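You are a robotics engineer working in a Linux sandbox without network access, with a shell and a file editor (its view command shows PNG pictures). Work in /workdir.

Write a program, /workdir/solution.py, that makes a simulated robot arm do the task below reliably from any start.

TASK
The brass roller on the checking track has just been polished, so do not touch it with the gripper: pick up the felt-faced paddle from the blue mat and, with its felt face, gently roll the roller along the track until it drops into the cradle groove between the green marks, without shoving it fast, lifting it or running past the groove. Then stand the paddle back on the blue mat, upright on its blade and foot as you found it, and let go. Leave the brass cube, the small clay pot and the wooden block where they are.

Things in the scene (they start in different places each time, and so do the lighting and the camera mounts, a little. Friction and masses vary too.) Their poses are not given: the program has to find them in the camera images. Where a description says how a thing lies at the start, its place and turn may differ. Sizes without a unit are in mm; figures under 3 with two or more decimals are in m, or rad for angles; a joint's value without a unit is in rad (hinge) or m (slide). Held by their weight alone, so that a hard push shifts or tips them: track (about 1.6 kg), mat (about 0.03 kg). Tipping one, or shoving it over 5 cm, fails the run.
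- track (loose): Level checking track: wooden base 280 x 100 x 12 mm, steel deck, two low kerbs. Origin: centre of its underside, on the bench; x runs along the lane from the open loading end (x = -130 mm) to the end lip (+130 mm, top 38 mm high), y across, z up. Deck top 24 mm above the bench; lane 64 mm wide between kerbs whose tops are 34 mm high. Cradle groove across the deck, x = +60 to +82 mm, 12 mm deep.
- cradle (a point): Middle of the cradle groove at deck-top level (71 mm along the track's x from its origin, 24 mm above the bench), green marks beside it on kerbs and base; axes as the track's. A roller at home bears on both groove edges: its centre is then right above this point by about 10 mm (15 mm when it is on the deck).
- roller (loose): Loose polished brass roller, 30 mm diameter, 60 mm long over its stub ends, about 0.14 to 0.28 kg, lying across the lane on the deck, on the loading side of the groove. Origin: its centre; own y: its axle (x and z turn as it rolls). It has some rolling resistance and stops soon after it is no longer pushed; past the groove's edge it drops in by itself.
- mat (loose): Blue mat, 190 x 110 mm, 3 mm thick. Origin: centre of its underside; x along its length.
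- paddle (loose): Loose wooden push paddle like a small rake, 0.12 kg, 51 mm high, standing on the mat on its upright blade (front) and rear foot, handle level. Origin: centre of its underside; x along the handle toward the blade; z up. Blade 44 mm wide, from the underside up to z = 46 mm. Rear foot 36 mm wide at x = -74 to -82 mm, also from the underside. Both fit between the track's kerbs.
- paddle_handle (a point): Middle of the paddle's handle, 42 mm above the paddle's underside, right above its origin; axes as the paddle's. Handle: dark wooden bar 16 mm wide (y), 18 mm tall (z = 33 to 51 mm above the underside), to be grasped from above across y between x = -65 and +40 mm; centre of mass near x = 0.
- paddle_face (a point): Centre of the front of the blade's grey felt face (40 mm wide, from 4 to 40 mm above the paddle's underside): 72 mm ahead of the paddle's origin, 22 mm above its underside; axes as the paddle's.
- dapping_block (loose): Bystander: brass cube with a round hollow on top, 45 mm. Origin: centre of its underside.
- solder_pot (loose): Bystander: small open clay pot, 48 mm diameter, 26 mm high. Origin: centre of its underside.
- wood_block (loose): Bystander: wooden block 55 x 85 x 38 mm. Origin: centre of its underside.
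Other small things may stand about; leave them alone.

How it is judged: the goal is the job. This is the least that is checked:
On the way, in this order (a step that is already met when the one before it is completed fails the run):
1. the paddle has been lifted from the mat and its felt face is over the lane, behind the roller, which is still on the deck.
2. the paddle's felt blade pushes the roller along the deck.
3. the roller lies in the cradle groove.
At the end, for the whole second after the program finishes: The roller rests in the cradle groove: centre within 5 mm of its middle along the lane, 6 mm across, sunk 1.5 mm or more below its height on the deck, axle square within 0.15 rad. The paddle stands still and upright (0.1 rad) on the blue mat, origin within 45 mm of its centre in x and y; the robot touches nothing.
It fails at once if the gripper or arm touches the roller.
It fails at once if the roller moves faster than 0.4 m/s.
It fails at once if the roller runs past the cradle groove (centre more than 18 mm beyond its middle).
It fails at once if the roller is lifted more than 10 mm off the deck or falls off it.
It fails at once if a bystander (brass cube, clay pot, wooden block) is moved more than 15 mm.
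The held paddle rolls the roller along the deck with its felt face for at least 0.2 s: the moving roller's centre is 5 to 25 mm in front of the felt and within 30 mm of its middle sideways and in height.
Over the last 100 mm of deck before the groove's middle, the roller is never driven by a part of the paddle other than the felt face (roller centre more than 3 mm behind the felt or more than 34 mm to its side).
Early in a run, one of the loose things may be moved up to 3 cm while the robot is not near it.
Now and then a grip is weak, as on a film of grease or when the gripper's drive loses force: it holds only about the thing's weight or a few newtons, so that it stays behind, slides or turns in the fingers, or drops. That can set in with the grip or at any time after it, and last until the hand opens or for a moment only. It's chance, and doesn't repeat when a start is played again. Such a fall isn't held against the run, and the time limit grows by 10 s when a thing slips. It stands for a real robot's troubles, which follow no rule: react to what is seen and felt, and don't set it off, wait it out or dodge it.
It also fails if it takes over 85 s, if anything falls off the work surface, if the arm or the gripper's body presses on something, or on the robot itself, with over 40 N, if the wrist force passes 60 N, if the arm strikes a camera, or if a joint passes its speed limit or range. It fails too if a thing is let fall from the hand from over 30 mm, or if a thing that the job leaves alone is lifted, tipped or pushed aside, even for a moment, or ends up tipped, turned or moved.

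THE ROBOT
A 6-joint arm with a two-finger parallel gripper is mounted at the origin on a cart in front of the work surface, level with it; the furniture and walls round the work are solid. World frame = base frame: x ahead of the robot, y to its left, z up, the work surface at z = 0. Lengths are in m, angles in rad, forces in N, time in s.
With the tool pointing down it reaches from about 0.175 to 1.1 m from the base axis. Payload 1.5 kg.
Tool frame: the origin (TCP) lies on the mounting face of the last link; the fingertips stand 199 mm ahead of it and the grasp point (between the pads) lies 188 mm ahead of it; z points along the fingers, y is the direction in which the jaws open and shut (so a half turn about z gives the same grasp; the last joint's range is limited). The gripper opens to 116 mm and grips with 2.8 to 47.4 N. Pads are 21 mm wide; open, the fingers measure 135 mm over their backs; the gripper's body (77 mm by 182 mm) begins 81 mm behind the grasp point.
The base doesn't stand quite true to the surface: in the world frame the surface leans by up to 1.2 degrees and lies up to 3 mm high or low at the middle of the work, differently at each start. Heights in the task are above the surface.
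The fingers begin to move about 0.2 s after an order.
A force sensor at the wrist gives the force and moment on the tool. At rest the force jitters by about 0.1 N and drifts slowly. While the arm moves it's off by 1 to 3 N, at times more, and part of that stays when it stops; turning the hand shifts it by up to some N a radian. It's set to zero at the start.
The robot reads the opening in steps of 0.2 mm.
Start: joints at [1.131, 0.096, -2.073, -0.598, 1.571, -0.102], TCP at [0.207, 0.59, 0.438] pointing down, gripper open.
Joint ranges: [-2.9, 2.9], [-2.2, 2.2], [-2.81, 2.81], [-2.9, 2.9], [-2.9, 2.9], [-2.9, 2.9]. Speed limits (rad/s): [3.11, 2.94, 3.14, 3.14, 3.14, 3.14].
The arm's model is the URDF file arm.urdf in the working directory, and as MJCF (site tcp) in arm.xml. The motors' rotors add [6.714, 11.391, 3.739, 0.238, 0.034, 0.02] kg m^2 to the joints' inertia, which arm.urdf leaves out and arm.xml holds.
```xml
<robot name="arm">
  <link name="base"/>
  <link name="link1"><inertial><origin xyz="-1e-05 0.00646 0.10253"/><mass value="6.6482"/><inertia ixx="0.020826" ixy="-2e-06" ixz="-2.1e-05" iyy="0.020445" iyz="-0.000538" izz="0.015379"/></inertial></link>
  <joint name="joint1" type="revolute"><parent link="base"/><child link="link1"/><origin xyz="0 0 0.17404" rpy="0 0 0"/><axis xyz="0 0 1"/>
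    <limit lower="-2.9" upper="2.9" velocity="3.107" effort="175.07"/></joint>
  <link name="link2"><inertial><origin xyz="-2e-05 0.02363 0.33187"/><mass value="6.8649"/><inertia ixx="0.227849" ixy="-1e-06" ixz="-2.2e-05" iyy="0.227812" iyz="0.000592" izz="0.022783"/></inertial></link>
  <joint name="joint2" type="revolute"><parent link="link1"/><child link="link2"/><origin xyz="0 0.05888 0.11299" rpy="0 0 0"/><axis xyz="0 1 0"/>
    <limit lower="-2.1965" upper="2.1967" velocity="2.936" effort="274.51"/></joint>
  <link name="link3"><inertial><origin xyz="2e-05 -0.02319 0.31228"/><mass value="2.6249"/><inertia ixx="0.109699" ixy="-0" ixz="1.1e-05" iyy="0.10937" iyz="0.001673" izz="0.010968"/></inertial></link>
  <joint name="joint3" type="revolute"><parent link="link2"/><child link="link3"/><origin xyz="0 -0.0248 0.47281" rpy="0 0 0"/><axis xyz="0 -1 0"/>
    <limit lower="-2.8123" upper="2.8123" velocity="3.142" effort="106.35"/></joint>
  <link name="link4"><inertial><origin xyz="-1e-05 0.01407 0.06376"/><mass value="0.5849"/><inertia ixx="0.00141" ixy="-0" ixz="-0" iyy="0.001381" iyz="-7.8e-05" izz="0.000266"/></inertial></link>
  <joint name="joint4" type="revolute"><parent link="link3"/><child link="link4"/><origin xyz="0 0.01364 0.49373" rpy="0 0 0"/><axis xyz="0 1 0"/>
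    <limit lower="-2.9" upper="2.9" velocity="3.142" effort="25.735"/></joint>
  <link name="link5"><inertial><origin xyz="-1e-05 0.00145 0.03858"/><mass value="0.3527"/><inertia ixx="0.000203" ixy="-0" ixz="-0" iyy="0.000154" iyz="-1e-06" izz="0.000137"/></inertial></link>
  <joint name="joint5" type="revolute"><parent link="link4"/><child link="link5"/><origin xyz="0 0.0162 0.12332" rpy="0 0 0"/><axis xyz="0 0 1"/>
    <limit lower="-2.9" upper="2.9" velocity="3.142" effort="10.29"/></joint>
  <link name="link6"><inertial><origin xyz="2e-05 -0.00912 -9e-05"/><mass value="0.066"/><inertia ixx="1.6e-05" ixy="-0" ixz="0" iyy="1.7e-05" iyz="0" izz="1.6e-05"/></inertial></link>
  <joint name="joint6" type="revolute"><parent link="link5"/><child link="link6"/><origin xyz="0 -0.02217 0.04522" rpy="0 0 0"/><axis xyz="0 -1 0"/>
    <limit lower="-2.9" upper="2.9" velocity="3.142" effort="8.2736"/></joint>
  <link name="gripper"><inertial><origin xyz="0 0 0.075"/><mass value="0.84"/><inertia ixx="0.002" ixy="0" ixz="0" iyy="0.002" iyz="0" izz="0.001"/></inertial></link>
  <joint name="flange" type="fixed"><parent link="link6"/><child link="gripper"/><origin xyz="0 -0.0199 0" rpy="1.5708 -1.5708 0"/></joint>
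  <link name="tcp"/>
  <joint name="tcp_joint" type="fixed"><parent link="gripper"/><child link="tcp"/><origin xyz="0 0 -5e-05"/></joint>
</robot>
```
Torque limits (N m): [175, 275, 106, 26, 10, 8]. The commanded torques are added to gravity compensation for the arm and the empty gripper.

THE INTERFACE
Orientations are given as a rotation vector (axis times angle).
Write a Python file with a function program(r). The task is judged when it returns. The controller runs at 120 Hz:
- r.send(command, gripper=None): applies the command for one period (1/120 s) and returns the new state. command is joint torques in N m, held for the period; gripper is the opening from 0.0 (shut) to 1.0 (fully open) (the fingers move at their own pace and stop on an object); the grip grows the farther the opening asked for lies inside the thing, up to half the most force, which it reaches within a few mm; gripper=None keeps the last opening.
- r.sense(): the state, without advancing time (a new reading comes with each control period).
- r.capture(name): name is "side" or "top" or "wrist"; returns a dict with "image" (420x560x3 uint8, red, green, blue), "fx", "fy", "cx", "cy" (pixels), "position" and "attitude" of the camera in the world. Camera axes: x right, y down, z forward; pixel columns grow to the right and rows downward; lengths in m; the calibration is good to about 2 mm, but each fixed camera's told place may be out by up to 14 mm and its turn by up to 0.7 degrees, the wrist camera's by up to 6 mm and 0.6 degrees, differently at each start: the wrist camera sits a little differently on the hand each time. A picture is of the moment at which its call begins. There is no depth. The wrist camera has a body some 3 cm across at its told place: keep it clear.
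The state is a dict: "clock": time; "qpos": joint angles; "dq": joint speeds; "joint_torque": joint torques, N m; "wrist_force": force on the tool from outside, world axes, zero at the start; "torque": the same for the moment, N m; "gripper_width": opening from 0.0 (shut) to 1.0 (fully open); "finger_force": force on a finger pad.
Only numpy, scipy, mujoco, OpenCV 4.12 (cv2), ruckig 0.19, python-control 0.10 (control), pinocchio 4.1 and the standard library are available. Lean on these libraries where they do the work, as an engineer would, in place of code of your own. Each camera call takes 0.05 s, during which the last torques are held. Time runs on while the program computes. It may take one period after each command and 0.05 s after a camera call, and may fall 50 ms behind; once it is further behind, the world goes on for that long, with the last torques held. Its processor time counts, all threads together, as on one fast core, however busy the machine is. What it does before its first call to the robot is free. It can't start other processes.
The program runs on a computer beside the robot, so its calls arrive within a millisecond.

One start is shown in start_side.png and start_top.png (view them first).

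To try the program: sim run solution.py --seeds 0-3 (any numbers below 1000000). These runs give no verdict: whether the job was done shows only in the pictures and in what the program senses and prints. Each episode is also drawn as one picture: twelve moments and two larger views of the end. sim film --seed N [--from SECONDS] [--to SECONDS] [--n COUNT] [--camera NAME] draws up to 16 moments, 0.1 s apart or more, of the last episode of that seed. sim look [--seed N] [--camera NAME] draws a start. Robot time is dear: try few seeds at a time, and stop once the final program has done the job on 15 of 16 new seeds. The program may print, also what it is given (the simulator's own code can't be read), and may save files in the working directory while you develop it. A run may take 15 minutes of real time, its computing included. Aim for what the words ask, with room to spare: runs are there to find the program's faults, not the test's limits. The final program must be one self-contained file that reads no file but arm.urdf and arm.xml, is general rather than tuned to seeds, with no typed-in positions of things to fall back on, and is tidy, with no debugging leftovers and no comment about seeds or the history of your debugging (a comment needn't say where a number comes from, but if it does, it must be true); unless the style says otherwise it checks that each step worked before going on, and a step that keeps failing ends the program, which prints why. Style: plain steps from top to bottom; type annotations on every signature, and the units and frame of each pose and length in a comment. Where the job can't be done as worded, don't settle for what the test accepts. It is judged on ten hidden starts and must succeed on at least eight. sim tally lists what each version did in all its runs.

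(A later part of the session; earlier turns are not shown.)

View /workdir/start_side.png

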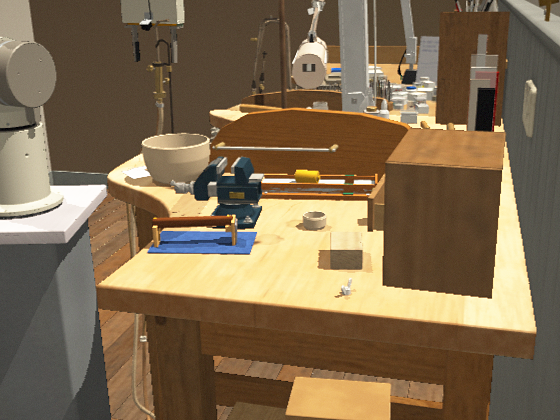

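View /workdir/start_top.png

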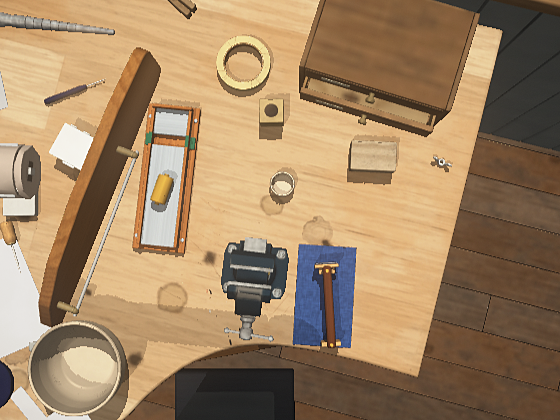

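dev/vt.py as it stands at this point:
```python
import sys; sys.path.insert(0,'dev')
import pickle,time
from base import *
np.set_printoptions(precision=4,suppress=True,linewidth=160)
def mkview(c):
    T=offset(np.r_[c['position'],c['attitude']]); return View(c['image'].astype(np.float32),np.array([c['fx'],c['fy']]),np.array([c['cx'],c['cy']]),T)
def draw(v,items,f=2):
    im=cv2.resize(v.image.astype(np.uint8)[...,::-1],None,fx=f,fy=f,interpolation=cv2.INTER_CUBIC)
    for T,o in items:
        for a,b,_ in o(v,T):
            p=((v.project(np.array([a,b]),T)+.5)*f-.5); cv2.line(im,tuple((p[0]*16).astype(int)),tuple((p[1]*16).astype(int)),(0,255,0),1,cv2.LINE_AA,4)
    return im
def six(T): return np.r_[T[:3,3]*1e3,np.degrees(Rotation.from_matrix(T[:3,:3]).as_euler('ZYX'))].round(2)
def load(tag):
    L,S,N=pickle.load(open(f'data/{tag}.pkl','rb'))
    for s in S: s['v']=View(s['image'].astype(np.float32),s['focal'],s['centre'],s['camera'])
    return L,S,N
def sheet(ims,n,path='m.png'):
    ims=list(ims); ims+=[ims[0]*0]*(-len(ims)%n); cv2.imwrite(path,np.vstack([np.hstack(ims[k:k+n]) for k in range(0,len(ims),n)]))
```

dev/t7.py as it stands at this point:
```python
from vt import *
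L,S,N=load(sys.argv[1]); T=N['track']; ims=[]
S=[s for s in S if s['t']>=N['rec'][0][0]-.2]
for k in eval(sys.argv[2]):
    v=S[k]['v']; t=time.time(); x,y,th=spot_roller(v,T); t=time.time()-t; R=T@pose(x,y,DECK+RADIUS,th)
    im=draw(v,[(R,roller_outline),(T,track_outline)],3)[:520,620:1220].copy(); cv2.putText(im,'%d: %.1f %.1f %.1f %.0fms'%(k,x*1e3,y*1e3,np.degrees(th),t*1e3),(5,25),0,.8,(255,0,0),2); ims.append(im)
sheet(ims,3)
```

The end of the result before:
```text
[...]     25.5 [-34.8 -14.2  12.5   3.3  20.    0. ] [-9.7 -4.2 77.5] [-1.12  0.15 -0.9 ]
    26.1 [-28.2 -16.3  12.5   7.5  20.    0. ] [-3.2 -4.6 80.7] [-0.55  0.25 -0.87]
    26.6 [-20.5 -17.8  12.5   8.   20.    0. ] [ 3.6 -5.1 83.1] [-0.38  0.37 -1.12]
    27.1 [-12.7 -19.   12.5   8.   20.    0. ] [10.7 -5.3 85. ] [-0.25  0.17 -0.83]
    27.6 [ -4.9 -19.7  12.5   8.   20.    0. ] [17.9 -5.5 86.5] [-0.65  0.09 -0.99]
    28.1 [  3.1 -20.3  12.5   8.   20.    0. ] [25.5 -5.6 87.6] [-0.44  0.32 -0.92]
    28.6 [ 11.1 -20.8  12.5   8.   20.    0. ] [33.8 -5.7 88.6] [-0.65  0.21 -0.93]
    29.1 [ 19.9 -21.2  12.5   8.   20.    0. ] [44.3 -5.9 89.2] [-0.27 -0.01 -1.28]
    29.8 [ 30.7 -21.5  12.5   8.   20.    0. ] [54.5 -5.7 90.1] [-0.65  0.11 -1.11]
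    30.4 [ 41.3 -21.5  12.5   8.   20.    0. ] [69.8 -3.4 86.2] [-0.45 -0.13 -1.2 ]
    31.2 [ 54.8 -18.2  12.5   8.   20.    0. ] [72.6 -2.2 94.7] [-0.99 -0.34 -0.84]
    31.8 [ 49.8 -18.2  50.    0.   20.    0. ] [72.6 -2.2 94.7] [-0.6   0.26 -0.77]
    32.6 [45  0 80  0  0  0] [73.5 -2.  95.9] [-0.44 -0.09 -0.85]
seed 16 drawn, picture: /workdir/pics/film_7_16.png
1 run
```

```bash
cd /workdir; sed -i 's/\[:520,620:1220\]/[:620,700:1300]/' dev/t7.py; python dev/t7.py e3 "[0,1,2,4,17,20,26,29,30,31,32,33]"; sed -i 's/sheet(ims,3)/sheet(ims,4)/' dev/t7.py;  python dev/t7.py e3 "[0,1,2,4,17,20,26,29,30,31,32,33]"
```

View /workdir/m.png

```text
Traceback (most recent call last):
  File "/workdir/dev/t7.py", line 5, in <module>
    v=S[k]['v']; t=time.time(); x,y,th=spot_roller(v,T); t=time.time()-t; R=T@pose(x,y,DECK+RADIUS,th)
      ~^^^
IndexError: list index out of range
Traceback (most recent call last):
  File "/workdir/dev/t7.py", line 5, in <module>
    v=S[k]['v']; t=time.time(); x,y,th=spot_roller(v,T); t=time.time()-t; R=T@pose(x,y,DECK+RADIUS,th)
      ~^^^
IndexError: list index out of range
```

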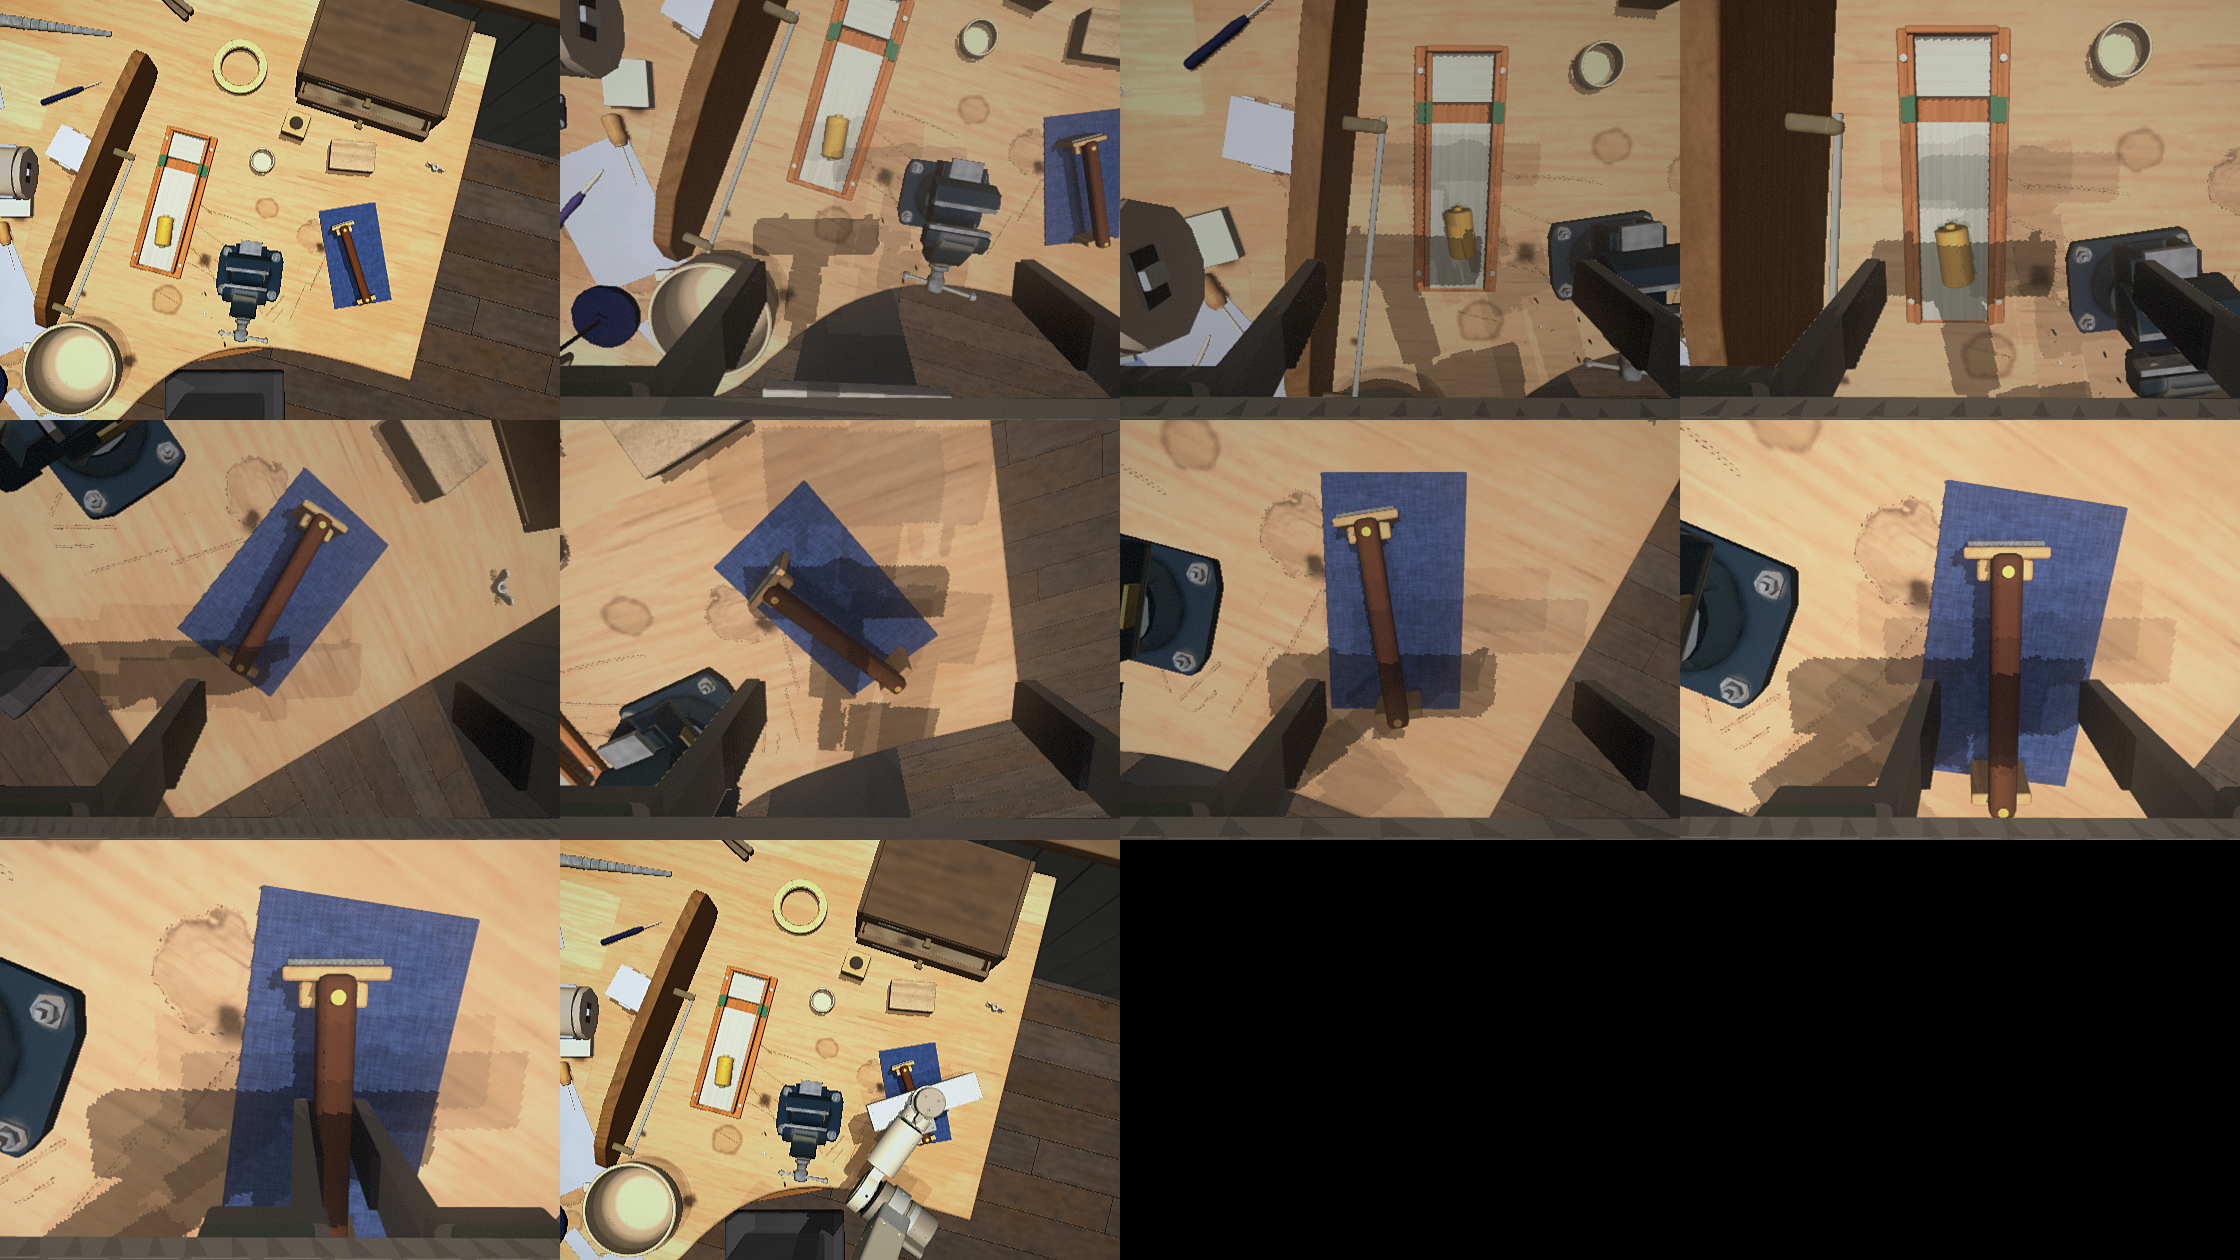

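```bash
cd /workdir; python dev/t7.py e3 "[0,1,2,4,13,16,22,-5,-4,-3,-2,-1]"
```

View /workdir/m.png

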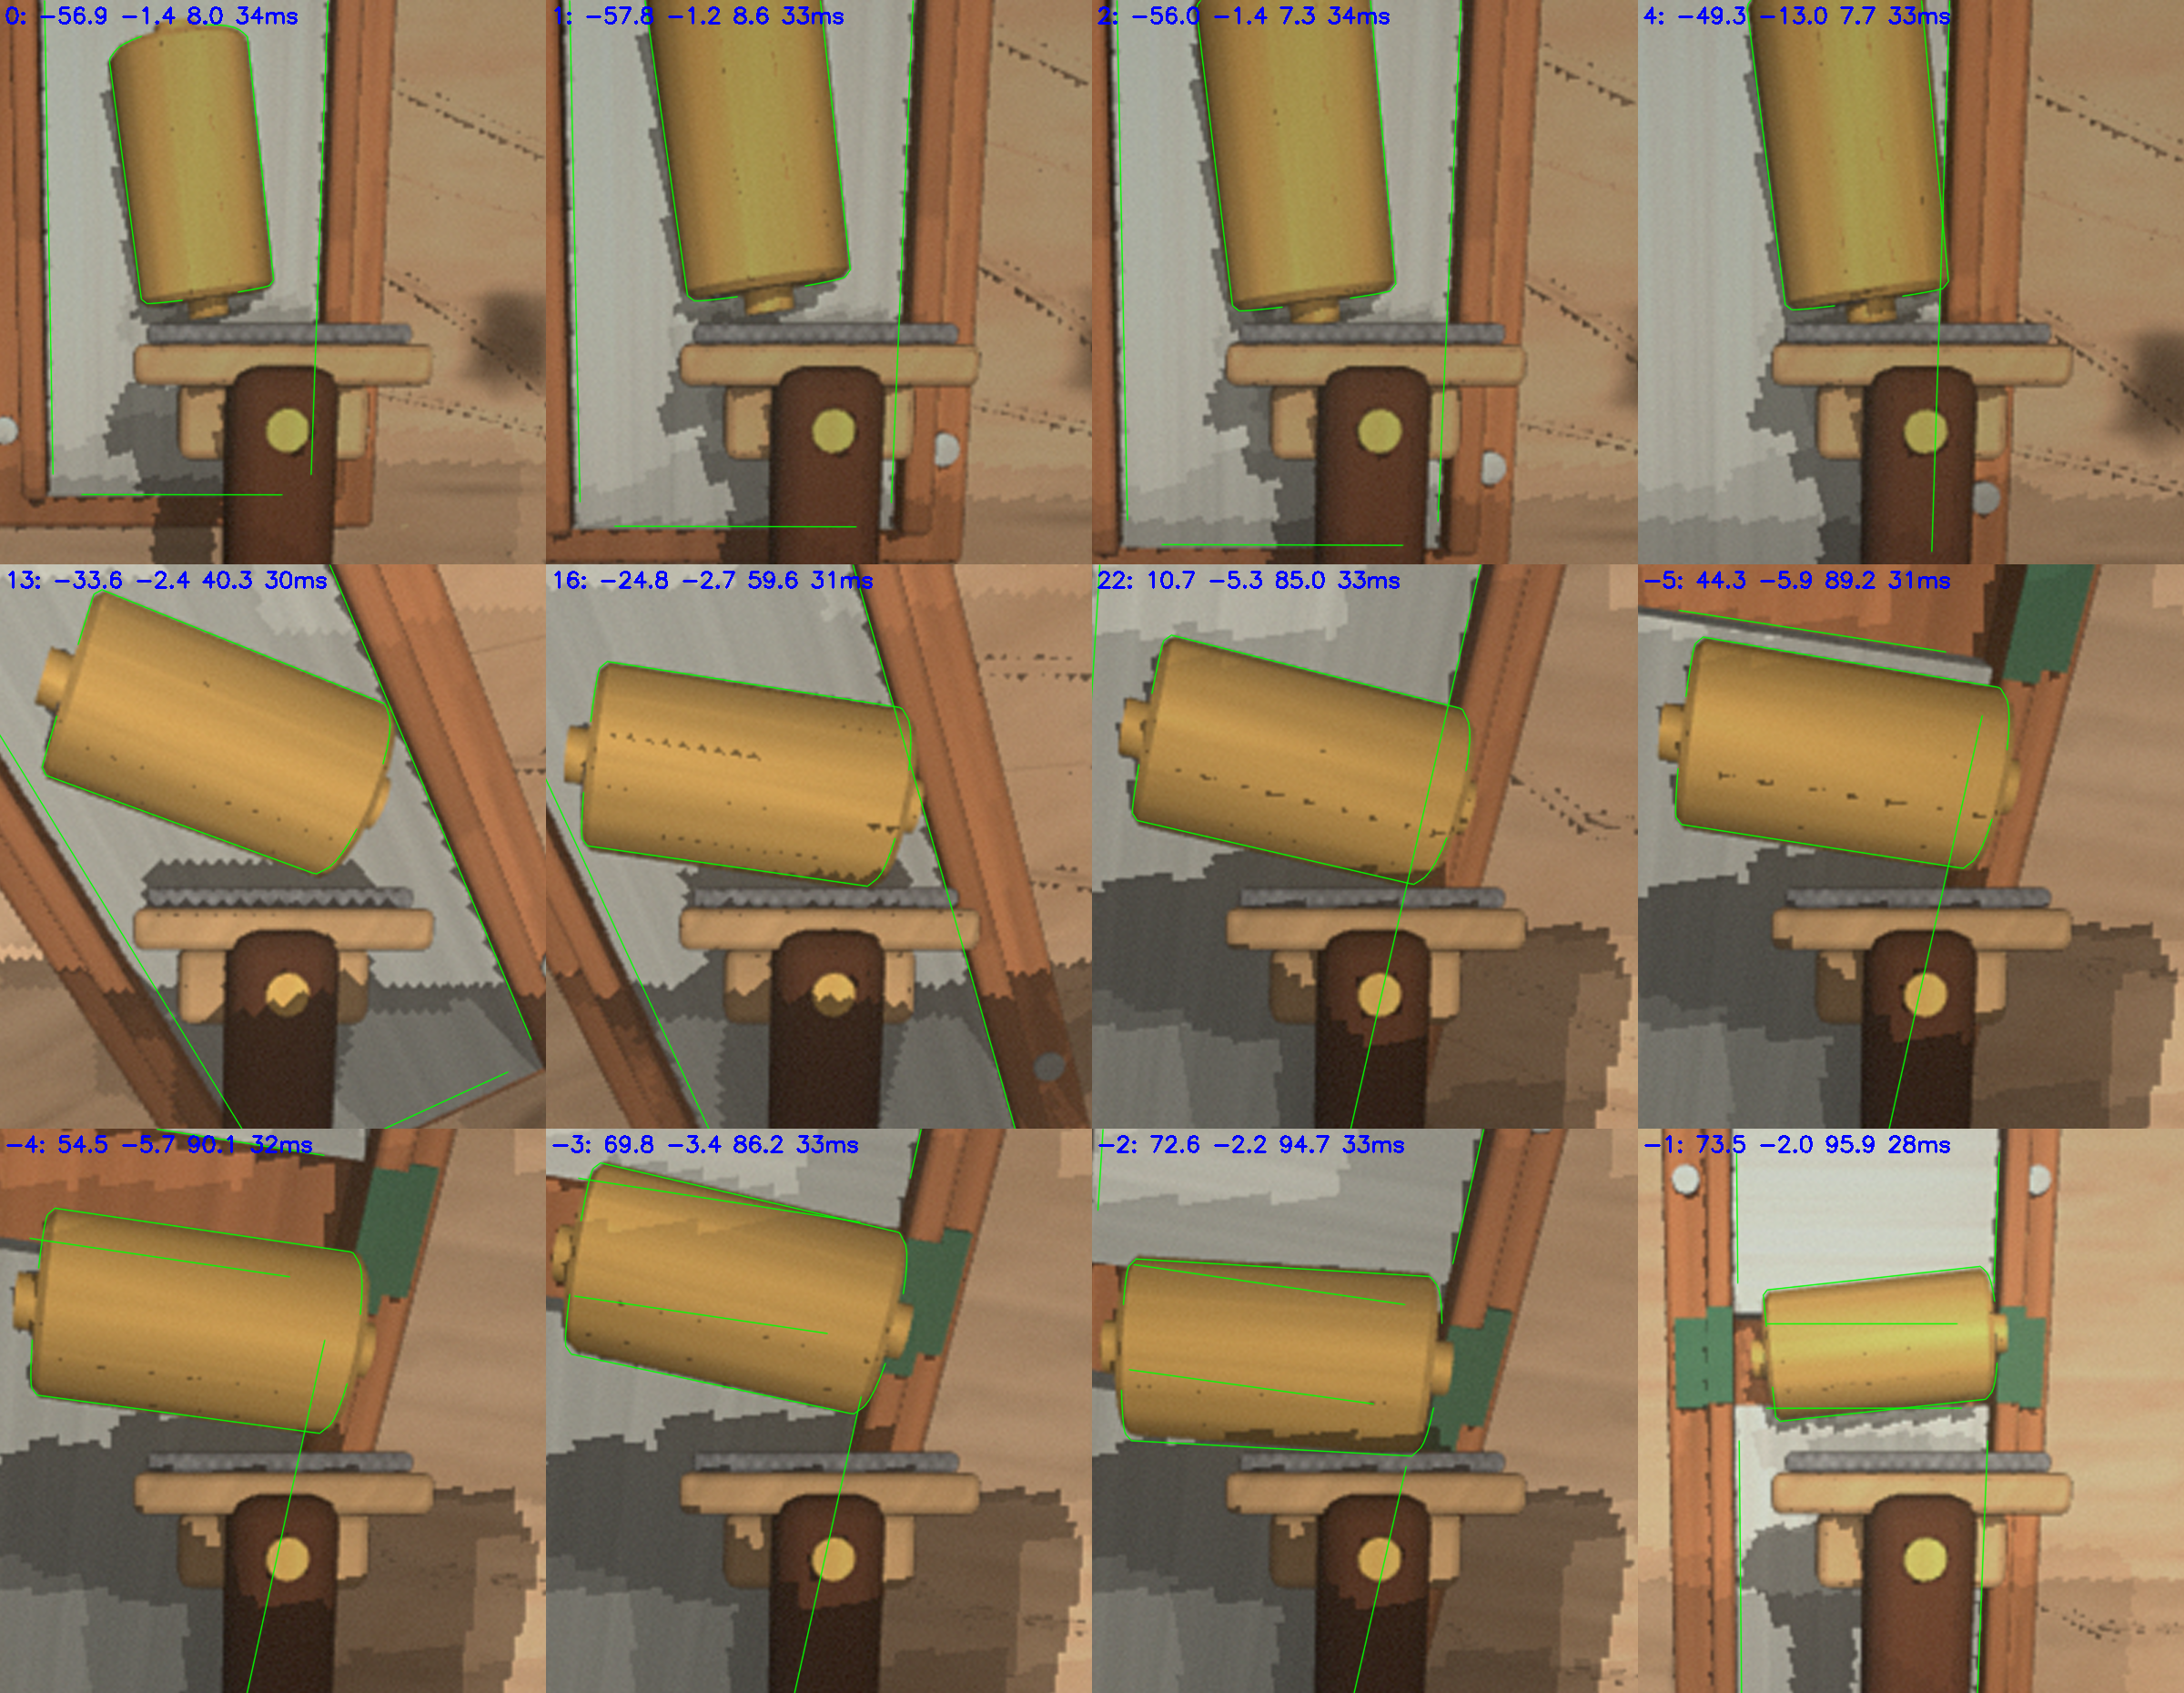

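```bash
cd /workdir; cat > dev/t14.py <<'E'
from vt import *
import matplotlib.pyplot as plt
for tag,k0 in (('e3',1),('e2',1)):
  L,S,N=load(tag); T=N['track']; V=[s['v'] for s in S]
  m,T0,M,miss=calibrate(V[1],V[2:5])
  for v in V[1:5]: v.camera=v.camera@m
  print(tag,six(T0))
  for k in [1]+list(range(7,len(S),3))+[len(S)-1]:
    if S[k]['name']=='top': continue
    v=V[k]; F,s=fit_pose(v,T,track_outline,[.01,.01,.01,0,0,.03],(8,4,2)); mm=match_edges(v,F,track_outline,2); e=mm.errors(v,F); p=mm.points
    o=''
    for n,q in [('L',p[:,1]>.03),('R',p[:,1]<-.03),('end',p[:,0]<-.129),('near',abs(p[:,0]-.06)<1e-4),('far',abs(p[:,0]-.082)<1e-4)]:
        if q.any(): o+=' %s %.2f(%d)'%(n,np.median(e[q]),q.sum())
    print(k,six(inverse(T)@F)[:4],'cam',six(inverse(T)@v.camera)[:3].round(),o)
L,S,N=load('e3'); cv2.imwrite('m.png',cv2.resize(S[1]['image'][10:340,190:360,::-1],None,fx=5,fy=5,interpolation=cv2.INTER_NEAREST))
E
python dev/t14.py
```

View /workdir/m.png

```text
e3 [625.5   35.6   -3.8  -15.06  -0.13  -1.09]
1 [0.62 0.92 1.71 0.08] cam [ 57. -18. 388.]  L 0.07(71) R 0.12(71) end -1.60(16) near 0.05(18) far 1.12(18)
10 [0.34 0.46 4.06 0.03] cam [-94.   9. 246.]  L -0.02(30) R -0.01(21) end -0.02(20)
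13 [0.23 0.62 4.72 0.07] cam [-84.  -2. 246.]  L 0.02(34) R -0.04(13) end -0.02(25)
16 [0.29 0.78 4.52 0.05] cam [-73. -26. 246.]  L -0.03(33) R -0.05(32) end 0.00(29)
19 [0.21 0.77 4.48 0.02] cam [-60. -28. 246.]  L 0.01(35) R -0.01(41) end 0.00(30)
22 [0.2  0.87 4.66 0.09] cam [  7. -13. 234.]  L -0.02(41) R -0.03(33) end 0.02(26)
25 [0.08 0.91 4.67 0.14] cam [ 21. -12. 234.]  L -0.00(50) R -0.04(31) end -0.06(19)
28 [-0.59  0.73  4.05  0.11] cam [ 33.  10. 234.]  L 0.00(48) R 0.06(16) end 0.05(19)
31 [-1.36  0.86  3.14  0.13] cam [ 53.  11. 234.]  L 0.01(54) R 0.05(23) end 0.00(22)
34 [-0.5   0.8   4.26  0.16] cam [ 77.   9. 234.]  L -0.00(60) R 0.50(16) end -0.09(23) near 0.03(20)
37 [2.67 0.52 6.98 0.16] cam [107.   8. 234.]  L -0.02(60) R 1.25(23) end 0.01(22) far 0.11(26)
39 [-1.29  0.66  2.55  0.08] cam [ 43.  20. 313.]  L -0.03(76) R -0.08(53) end 0.14(4) near 0.16(24)
e2 [538.73  63.58  -0.84  -8.84  -1.1    0.55]
1 [-0.26 -1.69  0.08  0.13] cam [ 65.  -7. 388.]  L 0.11(70) R 0.08(70) end -0.08(16) near 0.07(18) far 0.86(18)
7 [-0.17 -0.12 -1.17 -0.08] cam [-87.  21. 349.]  L -0.09(43) R -0.04(27) end 0.03(14)
10 [-0.16  0.13  0.83  0.05] cam [-75.  17. 245.]  L -0.02(37) R -0.04(35) end 0.01(25)
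13 [-0.03  0.11  1.18  0.08] cam [-66.  17. 245.]  L -0.04(40) R -0.01(38) end -0.03(24)
16 [-0.49  0.15  0.86  0.11] cam [-63. -11. 246.]  L -0.07(39) R -0.00(39) end 0.01(28)
19 [-0.51 -0.02  0.93  0.11] cam [-53. -13. 246.]  L -0.08(42) R 0.01(40) end 0.03(28)
22 [-0.6  -0.21  0.7   0.12] cam [-44. -15. 246.]  L -0.02(44) R 0.01(44) end 0.03(28)
25 [-0.6  -0.33  0.76  0.12] cam [-33. -16. 246.]  L -0.01(42) R 0.00(45) end -0.02(28)
28 [-0.71 -0.42  0.6   0.12] cam [-23. -17. 246.]  L -0.01(45) R -0.03(52) end -0.03(28)
31 [-0.81 -0.57  0.53  0.12] cam [-13. -18. 246.]  L 0.00(48) R -0.03(53) end -0.01(28)
34 [-0.46 -0.72  0.94  0.1 ] cam [ -2. -18. 246.]  L 0.09(52) R 0.07(53) end 0.00(27) near -0.10(11)
37 [-0.41 -0.86  0.67  0.09] cam [  9. -18. 246.]  L 0.06(54) R 0.05(53) end 0.00(27) near -0.03(22)
38 [-0.4  -0.89  0.65  0.1 ] cam [ 12. -18. 246.]  L 0.09(56) R 0.07(53) end -0.06(27) near 0.00(20) far 0.10(4)
```

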